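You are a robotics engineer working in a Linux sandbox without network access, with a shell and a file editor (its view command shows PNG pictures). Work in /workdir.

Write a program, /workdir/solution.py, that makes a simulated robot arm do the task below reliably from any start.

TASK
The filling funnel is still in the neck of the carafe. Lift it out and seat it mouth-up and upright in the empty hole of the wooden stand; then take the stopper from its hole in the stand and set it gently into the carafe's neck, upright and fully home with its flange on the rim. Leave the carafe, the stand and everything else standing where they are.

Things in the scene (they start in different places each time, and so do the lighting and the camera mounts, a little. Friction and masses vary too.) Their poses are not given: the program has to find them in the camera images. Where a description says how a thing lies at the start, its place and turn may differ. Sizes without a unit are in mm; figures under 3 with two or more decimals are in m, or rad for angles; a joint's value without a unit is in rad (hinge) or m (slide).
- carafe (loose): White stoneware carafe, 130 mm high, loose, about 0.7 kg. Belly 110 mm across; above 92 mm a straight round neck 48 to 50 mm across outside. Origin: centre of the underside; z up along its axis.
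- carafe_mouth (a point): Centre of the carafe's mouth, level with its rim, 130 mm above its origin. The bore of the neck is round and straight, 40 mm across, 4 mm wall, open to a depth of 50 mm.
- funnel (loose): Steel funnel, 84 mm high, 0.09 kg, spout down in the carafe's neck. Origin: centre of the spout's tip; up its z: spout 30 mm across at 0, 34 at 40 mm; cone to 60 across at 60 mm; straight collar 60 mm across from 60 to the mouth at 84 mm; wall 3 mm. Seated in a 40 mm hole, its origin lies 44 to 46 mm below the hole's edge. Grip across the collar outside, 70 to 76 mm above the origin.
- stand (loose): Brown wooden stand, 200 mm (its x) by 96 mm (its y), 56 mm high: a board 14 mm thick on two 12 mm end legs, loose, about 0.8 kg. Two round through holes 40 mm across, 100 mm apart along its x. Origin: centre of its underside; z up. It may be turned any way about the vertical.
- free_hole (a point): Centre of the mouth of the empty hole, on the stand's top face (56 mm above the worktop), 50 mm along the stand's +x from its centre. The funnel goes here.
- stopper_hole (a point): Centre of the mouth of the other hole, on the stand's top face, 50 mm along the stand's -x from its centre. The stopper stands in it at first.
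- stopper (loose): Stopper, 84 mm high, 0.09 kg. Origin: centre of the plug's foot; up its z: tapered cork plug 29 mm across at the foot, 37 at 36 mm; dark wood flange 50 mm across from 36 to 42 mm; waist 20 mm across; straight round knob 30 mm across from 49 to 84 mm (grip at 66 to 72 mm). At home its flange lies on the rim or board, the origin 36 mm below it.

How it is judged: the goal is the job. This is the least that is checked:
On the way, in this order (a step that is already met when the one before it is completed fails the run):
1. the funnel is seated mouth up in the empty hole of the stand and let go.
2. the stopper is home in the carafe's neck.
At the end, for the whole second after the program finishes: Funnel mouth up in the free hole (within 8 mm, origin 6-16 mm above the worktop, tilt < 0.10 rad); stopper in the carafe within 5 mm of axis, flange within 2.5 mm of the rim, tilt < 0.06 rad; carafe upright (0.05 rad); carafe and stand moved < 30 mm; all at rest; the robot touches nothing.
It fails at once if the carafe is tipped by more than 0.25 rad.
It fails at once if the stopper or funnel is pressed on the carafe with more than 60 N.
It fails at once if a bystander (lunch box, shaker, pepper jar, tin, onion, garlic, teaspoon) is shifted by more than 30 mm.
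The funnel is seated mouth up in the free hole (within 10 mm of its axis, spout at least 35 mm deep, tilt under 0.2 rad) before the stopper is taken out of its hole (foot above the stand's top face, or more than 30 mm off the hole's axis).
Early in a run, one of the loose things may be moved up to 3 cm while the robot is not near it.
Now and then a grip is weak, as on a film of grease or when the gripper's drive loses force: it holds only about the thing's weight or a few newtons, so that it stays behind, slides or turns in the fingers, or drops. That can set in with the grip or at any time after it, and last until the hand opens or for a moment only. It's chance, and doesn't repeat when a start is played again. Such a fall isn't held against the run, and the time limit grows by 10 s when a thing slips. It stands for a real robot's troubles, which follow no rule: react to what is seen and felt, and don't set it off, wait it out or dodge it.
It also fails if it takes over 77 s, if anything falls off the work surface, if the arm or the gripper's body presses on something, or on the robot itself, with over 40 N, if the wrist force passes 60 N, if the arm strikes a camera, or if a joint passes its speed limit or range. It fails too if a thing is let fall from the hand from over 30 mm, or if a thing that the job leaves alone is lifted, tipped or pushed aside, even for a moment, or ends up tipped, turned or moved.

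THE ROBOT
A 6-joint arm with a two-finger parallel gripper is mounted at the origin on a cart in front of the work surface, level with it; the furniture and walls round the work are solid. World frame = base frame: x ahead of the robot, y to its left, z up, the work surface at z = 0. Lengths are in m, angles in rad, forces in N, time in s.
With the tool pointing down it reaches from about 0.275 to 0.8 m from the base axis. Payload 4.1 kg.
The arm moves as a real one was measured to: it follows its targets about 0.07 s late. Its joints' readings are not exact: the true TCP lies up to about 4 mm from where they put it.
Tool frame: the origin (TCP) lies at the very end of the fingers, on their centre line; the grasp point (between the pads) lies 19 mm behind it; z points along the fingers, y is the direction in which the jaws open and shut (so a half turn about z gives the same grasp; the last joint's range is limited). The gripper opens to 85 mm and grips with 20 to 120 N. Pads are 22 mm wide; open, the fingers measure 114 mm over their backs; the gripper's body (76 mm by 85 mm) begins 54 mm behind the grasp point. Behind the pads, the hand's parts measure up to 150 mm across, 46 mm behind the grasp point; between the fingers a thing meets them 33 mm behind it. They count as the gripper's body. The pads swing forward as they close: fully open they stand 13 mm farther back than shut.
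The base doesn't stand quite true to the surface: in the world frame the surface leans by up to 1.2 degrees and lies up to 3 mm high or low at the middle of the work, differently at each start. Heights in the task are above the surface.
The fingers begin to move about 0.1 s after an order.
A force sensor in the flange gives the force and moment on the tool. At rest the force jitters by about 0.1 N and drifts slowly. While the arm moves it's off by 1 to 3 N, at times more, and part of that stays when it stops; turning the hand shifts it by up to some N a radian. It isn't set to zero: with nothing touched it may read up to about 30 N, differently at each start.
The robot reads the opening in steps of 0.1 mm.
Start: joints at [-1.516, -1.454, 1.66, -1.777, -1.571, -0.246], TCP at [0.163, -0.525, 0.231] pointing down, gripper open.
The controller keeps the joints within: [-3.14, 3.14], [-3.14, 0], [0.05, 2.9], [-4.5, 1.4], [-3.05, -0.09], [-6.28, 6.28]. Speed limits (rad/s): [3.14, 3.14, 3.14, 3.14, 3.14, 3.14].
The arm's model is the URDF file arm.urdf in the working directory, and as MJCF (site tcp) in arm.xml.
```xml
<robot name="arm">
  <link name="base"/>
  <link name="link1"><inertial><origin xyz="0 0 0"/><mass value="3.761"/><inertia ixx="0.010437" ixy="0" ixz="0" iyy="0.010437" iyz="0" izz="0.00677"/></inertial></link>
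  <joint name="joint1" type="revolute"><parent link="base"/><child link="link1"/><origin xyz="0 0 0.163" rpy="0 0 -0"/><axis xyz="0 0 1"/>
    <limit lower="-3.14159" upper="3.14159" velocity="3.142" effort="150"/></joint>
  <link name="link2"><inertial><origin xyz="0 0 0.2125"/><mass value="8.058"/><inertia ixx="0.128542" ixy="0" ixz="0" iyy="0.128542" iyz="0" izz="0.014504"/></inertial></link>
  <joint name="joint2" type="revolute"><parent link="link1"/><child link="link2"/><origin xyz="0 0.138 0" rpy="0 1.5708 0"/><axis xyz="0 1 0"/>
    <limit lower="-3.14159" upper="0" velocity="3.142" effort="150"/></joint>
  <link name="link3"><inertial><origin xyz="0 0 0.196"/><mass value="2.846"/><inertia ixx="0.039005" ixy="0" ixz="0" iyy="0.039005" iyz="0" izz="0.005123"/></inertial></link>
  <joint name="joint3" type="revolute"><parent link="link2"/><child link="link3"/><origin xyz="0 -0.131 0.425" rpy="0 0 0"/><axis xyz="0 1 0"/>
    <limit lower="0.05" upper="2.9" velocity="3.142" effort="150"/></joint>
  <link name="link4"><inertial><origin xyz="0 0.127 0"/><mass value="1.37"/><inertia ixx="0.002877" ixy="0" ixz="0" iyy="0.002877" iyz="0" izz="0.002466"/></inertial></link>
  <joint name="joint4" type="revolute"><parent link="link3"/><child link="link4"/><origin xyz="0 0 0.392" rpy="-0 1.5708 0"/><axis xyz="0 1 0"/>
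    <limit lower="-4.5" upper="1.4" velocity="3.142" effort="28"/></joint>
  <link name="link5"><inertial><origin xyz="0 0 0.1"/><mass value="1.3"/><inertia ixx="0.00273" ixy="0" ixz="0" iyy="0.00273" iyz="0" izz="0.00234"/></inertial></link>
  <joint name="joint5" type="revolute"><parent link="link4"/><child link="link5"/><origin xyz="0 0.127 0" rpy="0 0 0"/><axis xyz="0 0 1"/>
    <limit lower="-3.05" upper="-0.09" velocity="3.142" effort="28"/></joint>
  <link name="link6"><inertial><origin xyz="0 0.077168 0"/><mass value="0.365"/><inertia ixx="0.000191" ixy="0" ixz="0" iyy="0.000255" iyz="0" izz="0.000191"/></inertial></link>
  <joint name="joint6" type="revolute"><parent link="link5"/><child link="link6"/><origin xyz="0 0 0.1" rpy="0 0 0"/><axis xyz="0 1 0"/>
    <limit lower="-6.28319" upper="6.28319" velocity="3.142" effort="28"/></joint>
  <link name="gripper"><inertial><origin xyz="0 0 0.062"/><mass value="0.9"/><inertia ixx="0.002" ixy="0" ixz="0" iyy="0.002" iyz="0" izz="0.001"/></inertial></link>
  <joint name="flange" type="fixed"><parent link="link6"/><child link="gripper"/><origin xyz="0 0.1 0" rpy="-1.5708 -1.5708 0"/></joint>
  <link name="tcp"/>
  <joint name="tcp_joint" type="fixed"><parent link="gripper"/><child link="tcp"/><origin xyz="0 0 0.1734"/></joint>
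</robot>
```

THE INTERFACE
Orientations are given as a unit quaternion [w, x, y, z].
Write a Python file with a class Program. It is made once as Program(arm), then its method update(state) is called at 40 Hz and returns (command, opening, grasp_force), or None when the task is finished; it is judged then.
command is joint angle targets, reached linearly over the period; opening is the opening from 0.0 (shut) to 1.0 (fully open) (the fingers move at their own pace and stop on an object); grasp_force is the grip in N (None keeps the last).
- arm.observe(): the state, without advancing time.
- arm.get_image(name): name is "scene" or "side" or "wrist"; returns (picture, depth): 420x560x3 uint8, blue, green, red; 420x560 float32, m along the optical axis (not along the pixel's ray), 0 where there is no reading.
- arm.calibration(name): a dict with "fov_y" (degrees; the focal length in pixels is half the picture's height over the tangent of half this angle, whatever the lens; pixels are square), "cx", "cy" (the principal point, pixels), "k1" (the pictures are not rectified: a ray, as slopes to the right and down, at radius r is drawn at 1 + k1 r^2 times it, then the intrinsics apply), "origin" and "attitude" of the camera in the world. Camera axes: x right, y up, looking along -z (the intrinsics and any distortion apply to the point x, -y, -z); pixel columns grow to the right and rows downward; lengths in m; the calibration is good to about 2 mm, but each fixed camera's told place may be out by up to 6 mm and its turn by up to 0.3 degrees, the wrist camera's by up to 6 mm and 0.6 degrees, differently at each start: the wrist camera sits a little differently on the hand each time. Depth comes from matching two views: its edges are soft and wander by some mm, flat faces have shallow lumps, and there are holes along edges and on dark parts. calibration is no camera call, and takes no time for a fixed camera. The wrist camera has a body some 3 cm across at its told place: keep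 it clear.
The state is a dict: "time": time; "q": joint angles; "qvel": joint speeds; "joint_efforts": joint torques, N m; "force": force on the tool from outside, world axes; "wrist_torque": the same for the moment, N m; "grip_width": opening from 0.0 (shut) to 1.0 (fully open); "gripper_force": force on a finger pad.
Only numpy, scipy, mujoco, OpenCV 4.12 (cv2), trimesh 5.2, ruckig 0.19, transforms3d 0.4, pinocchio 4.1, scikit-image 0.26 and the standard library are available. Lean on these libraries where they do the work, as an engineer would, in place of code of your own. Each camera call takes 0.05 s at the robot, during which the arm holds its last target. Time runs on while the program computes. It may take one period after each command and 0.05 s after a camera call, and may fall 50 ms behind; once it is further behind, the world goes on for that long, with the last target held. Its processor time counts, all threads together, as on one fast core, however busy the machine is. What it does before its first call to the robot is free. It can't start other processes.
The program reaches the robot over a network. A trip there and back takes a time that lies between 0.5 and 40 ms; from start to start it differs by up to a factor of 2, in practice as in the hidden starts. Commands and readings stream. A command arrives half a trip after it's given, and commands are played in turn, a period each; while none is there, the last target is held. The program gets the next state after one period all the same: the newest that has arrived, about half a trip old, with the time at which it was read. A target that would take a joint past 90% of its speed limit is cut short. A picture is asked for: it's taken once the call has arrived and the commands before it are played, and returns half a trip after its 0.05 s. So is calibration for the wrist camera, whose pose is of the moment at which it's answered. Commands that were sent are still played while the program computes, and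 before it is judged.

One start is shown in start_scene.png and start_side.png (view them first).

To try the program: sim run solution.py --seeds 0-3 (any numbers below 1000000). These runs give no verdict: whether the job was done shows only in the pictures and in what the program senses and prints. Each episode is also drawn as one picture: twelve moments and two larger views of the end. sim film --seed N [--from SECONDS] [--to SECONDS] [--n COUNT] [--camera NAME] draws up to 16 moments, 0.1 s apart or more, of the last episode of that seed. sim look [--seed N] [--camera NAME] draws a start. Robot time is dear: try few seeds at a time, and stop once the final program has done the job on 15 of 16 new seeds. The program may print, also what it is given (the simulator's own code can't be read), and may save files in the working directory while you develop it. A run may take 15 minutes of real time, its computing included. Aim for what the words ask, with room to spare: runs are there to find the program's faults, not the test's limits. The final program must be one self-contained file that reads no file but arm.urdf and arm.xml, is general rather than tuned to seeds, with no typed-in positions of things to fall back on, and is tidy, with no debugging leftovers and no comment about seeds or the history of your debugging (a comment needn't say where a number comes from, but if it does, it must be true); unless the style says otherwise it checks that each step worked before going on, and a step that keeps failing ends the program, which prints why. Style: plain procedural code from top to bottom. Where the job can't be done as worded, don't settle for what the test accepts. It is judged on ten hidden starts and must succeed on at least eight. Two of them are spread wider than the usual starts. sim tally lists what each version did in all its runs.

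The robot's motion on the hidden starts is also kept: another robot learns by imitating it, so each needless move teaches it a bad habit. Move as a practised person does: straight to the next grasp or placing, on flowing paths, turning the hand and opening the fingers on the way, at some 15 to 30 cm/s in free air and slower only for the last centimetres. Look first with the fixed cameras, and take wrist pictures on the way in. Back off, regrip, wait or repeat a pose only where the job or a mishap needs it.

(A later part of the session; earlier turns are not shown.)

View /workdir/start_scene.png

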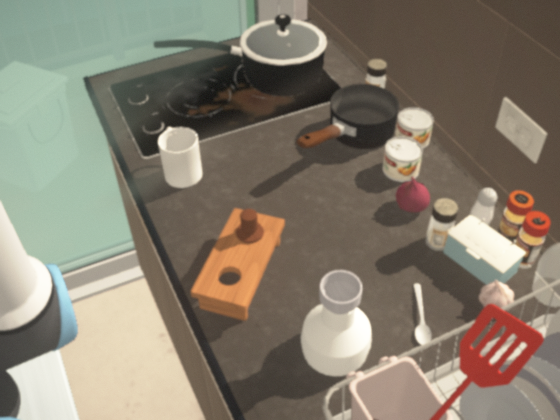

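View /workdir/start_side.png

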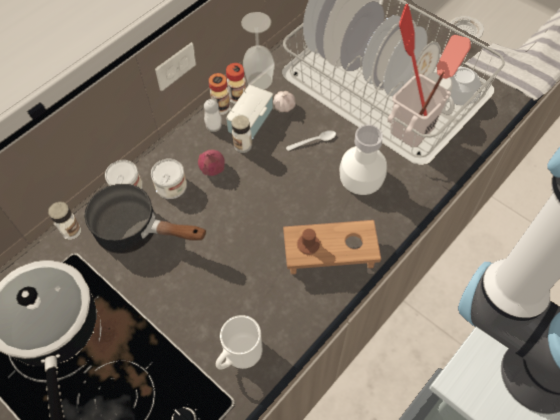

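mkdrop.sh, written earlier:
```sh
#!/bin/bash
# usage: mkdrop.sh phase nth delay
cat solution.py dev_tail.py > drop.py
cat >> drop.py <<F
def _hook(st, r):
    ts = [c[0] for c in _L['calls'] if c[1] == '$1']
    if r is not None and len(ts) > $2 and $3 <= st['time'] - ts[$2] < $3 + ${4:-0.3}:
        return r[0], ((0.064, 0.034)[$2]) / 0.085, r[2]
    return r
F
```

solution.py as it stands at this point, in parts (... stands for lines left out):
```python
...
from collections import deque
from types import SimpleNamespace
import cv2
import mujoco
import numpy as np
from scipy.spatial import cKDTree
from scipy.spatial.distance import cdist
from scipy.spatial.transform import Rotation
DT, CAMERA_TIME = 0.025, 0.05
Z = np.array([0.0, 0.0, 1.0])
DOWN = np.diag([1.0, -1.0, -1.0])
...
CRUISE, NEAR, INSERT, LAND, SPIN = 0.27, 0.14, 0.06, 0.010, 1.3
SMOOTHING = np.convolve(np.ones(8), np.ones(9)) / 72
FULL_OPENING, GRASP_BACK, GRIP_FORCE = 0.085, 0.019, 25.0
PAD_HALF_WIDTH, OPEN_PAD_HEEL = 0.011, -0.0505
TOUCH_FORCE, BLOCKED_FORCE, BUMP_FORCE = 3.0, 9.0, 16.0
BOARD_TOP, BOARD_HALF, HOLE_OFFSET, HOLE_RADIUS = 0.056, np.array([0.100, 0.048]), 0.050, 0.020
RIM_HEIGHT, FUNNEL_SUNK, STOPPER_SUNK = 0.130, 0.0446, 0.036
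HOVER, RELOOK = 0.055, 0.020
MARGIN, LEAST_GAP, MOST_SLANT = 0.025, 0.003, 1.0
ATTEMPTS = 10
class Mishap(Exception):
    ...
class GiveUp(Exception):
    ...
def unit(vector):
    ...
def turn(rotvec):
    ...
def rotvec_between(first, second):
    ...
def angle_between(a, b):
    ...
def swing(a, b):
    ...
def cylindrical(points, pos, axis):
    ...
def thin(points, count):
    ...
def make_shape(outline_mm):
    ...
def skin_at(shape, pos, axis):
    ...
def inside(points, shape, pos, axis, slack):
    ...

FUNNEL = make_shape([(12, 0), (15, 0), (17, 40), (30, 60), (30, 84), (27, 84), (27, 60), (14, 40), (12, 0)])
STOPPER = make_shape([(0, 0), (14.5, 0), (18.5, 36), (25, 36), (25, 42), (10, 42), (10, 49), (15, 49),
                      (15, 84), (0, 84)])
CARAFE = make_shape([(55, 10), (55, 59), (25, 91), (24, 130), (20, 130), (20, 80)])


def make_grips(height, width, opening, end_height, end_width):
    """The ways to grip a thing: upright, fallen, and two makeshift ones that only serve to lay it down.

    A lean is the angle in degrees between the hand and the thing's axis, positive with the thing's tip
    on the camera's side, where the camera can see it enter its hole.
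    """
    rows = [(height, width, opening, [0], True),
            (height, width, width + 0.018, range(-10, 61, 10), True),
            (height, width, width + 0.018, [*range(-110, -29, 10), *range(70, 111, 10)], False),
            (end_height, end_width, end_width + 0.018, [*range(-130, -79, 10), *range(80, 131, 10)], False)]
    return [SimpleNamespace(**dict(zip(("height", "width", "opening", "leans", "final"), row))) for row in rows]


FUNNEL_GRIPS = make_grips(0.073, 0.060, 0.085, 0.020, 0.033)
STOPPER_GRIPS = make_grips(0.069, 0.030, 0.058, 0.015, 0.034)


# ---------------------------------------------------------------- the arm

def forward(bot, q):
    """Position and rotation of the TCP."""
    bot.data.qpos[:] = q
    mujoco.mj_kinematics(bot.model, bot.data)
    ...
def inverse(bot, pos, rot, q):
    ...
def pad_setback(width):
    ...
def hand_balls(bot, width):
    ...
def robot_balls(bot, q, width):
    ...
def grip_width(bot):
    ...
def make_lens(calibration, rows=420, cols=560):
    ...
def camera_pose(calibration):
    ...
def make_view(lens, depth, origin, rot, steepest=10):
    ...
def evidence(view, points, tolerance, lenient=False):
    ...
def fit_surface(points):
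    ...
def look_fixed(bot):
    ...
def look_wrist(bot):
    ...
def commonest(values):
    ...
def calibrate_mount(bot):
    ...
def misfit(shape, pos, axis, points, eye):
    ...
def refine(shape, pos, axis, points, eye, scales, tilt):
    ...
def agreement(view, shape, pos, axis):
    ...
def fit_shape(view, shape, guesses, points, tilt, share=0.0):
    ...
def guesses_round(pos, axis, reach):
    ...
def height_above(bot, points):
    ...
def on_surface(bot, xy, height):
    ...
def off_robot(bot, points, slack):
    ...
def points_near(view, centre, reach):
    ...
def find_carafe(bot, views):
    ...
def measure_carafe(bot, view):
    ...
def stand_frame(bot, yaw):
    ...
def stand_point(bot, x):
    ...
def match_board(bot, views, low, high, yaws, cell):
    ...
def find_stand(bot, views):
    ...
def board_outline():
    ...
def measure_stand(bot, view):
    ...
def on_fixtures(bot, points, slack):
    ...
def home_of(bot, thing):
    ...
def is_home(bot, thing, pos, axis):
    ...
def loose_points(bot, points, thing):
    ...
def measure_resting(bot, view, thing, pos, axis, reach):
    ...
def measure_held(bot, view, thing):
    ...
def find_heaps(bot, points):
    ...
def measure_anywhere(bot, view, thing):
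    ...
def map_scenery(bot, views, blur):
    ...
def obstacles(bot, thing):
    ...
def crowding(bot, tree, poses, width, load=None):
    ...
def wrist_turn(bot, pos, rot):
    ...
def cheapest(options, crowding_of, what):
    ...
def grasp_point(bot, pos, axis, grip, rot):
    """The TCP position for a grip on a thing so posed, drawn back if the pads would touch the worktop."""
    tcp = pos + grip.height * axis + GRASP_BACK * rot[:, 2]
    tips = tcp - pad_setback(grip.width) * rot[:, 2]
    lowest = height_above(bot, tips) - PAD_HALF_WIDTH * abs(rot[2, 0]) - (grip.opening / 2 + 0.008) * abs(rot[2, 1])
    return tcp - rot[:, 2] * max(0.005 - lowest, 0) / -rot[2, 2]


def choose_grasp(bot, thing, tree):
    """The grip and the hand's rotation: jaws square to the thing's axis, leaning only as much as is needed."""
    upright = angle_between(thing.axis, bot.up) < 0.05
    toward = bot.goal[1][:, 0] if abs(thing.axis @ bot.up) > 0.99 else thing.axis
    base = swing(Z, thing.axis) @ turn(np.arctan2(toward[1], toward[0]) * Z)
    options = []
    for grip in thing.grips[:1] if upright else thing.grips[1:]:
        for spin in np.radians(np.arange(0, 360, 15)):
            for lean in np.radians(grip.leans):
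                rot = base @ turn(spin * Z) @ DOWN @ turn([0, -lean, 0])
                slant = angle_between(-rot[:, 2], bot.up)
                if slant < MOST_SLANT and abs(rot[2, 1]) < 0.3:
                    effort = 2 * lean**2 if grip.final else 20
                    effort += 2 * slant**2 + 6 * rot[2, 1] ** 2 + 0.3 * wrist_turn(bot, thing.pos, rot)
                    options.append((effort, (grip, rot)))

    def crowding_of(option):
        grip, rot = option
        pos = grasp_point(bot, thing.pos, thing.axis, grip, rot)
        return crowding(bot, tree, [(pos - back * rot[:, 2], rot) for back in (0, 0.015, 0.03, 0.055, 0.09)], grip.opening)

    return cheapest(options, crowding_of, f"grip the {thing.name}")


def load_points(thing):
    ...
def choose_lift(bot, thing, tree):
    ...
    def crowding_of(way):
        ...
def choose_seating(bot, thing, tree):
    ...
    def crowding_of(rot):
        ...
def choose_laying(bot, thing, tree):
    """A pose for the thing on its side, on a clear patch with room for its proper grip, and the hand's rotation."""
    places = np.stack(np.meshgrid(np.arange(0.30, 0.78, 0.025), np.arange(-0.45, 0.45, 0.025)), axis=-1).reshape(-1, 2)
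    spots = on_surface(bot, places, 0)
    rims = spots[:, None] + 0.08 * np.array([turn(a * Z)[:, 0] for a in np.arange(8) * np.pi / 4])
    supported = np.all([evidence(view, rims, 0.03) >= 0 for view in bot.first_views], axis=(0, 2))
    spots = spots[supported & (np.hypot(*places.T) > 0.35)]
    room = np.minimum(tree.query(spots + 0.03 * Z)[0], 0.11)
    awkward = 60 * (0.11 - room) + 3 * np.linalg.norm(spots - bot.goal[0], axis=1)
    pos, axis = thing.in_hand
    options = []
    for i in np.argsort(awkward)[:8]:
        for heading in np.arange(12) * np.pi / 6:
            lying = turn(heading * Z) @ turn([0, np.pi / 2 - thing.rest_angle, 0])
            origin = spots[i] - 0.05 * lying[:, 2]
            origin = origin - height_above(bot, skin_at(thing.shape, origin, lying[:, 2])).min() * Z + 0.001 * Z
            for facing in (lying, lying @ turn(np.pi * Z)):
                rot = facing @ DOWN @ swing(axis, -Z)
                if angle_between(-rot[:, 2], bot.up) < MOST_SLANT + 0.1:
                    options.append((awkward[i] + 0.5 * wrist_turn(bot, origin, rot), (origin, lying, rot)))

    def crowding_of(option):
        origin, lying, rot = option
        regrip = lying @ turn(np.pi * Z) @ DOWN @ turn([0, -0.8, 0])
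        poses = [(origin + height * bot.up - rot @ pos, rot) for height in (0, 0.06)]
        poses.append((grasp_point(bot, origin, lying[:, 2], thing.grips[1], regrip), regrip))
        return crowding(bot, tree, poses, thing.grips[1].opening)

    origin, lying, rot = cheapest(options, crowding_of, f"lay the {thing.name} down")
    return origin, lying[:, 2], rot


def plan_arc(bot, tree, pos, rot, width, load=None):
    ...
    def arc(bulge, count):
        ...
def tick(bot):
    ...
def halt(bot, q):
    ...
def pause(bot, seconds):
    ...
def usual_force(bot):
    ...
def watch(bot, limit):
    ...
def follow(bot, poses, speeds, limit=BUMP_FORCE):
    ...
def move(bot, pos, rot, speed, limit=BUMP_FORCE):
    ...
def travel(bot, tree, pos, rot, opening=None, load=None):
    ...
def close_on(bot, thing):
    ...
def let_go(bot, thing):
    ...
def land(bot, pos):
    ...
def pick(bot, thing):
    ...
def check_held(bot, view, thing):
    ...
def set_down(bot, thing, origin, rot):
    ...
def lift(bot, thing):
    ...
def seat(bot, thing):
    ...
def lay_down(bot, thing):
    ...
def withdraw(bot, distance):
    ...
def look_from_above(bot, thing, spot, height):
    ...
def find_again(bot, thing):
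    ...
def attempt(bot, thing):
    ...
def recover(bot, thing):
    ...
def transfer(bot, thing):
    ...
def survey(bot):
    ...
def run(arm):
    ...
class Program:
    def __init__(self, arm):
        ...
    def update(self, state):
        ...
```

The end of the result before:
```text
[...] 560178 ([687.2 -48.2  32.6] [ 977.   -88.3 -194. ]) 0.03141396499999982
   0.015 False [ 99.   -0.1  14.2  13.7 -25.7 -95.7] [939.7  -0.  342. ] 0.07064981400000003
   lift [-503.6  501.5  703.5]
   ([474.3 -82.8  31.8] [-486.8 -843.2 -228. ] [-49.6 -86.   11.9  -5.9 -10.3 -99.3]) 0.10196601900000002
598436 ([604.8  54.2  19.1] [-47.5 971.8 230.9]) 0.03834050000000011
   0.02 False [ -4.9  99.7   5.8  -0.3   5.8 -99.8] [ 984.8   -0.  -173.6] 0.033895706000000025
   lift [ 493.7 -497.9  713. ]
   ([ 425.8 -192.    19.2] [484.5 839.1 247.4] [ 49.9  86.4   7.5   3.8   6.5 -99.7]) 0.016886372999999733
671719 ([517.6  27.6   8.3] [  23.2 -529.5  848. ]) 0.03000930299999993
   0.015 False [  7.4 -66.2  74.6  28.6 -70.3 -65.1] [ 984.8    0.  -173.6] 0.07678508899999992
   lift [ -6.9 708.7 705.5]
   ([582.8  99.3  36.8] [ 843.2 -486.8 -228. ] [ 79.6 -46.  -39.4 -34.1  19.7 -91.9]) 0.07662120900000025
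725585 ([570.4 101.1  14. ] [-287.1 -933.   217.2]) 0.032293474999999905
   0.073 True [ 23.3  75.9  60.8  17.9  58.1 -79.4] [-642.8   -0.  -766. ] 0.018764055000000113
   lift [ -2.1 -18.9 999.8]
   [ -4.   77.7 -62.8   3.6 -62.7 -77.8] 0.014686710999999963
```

```bash
cd /workdir; python - <<'E'
s=open('solution.py').read()
def rep(a,b):
    global s
    assert s.count(a)>=1,a
    s=s.replace(a,b)
def block(a,b,new):
    global s
    i=s.index(a);j=s.index(b,i);s=s[:i]+new+s[j:]
block("def make_grips","FUNNEL_GRIPS =",'''def make_grips(height, width, opening, end_height, end_width):
    """The ways to grip a thing: upright, fallen, and makeshift ones that only serve to lay it down.

    A lean is the angle in degrees between the hand and the thing's axis, positive with the thing's tip on the
    camera's side, where the camera can see it enter its hole. A shy grip stops that much short of full depth.
    """
    def grip(height, width, opening, leans, final, shy=0.0):
        return SimpleNamespace(height=height, width=width, opening=opening, leans=leans, final=final, shy=shy)

    across, crosswise = [*range(-110, -29, 10), *range(70, 111, 10)], [*range(-130, -79, 10), *range(80, 131, 10)]
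    return [grip(height, width, opening, [0], True),
            grip(height, width, width + 0.018, range(-10, 61, 10), True),
            grip(height + 0.003, width, width + 0.014, range(-10, 61, 10), True, shy=0.009),
            grip(height, width, width + 0.016, across, False, shy=0.006),
            grip(end_height, end_width, end_width + 0.016, crosswise, False, shy=0.006)]


''')
rep("GRASP_BACK * rot[:, 2]\n","(GRASP_BACK - grip.shy) * rot[:, 2]\n")
rep("effort = 2 * lean**2 if grip.final else 20","effort = 2 * lean**2 + 200 * grip.shy if grip.final else 20")
rep("rims = spots[:, None] + 0.08","rims = spots[:, None] + 0.10")
open('solution.py','w').write(s)
E
python replay.py | grep -A1 -E '^[0-9]'; r(){ echo "== $1 $2 $3"; ./mkdrop.sh $1 $2 $3; sim run drop.py --seeds $4-$4 | grep -v -e '1 run' -e printed; }; r seat 1 0.75 10; r seat 1 0.35 11; r seat 0 0.35 12;  r seat 1 1.1 14
```

```text
440286 ([557.9  53.9  16.4] [-347.5  902.6  254.3]) 0.03009910299999996
   0.073 True [ 29.3 -76.2  57.7  20.7 -53.9 -81.6] [-642.8    0.  -766. ] 0.021343027000000125
--
508294 ([616.8  91.   36.4] [ 915.2  333.  -227.1]) 0.029325551999999977
   0.069 False [ 91.5  33.3 -22.7 -21.3  -7.8 -97.4] [1000.    0.    0.] 0.04167218200000011
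--
560178 ([687.2 -48.2  32.6] [ 977.   -88.3 -194. ]) 0.028157282000000006
   0.015 False [ 99.   -0.1  14.2  13.7 -25.7 -95.7] [939.7  -0.  342. ] 0.06564288100000004
--
598436 ([604.8  54.2  19.1] [-47.5 971.8 230.9]) 0.03449265700000015
   0.02 False [ -4.9  99.7   5.8  -0.3   5.8 -99.8] [ 984.8   -0.  -173.6] 0.04230648299999995
--
671719 ([517.6  27.6   8.3] [  23.2 -529.5  848. ]) 0.026642541000000186
   0.015 False [  7.4 -66.2  74.6  28.6 -70.3 -65.1] [ 984.8    0.  -173.6] 0.10117285799999998
--
725585 ([570.4 101.1  14. ] [-287.1 -933.   217.2]) 0.030468133999999925
   0.073 True [ 23.3  75.9  60.8  17.9  58.1 -79.4] [-642.8   -0.  -766. ] 0.021311427000000105
== seat 1 0.75
seed 10: ran (29.54 s, 0.41 s of it while the program computed)
  peaks (forces smoothed over 0.04 s; joint_speed as a share of its limit): {'wrist_N': 3.71, 'joint_speed': 0.67}
    8.0 s: the funnel is home
    11.4 s: the wrist camera does not show the stopper in the hand
    27.7 s: the stopper is home
    log 1799222989556
seed 10 drawn, picture: /workdir/pics/film_20_10.png
== seat 1 0.35
seed 11: ran (30.51 s, 0.48 s of it while the program computed)
  peaks (forces smoothed over 0.04 s; joint_speed as a share of its limit): {'wrist_N': 4.44, 'joint_speed': 0.81}
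    8.7 s: the funnel is home
    11.8 s: the load slipped out of the fingers
    28.8 s: the stopper is home
    log 1799223047229
seed 11 drawn, picture: /workdir/pics/film_21_11.png
== seat 0 0.35
seed 12: ran (29.67 s, 0.29 s of it while the program computed)
  peaks (forces smoothed over 0.04 s; joint_speed as a share of its limit): {'wrist_N': 6.32, 'joint_speed': 0.44}
    5.3 s: the load slipped out of the fingers
    21.8 s: the funnel is home
    27.9 s: the stopper is home
    log 1799223120261
seed 12 drawn, picture: /workdir/pics/film_22_12.png
== seat 1 1.1
seed 14: ran (28.12 s, 0.35 s of it while the program computed)
  peaks (forces smoothed over 0.04 s; joint_speed as a share of its limit): {'wrist_N': 5.09, 'joint_speed': 0.66}
    8.2 s: the funnel is home
    12.1 s: the load slipped out of the fingers
    15.2 s: the stopper is not where it was expected
    26.3 s: the stopper is home
    log 1799223169263
seed 14 drawn, picture: /workdir/pics/film_23_14.png
```

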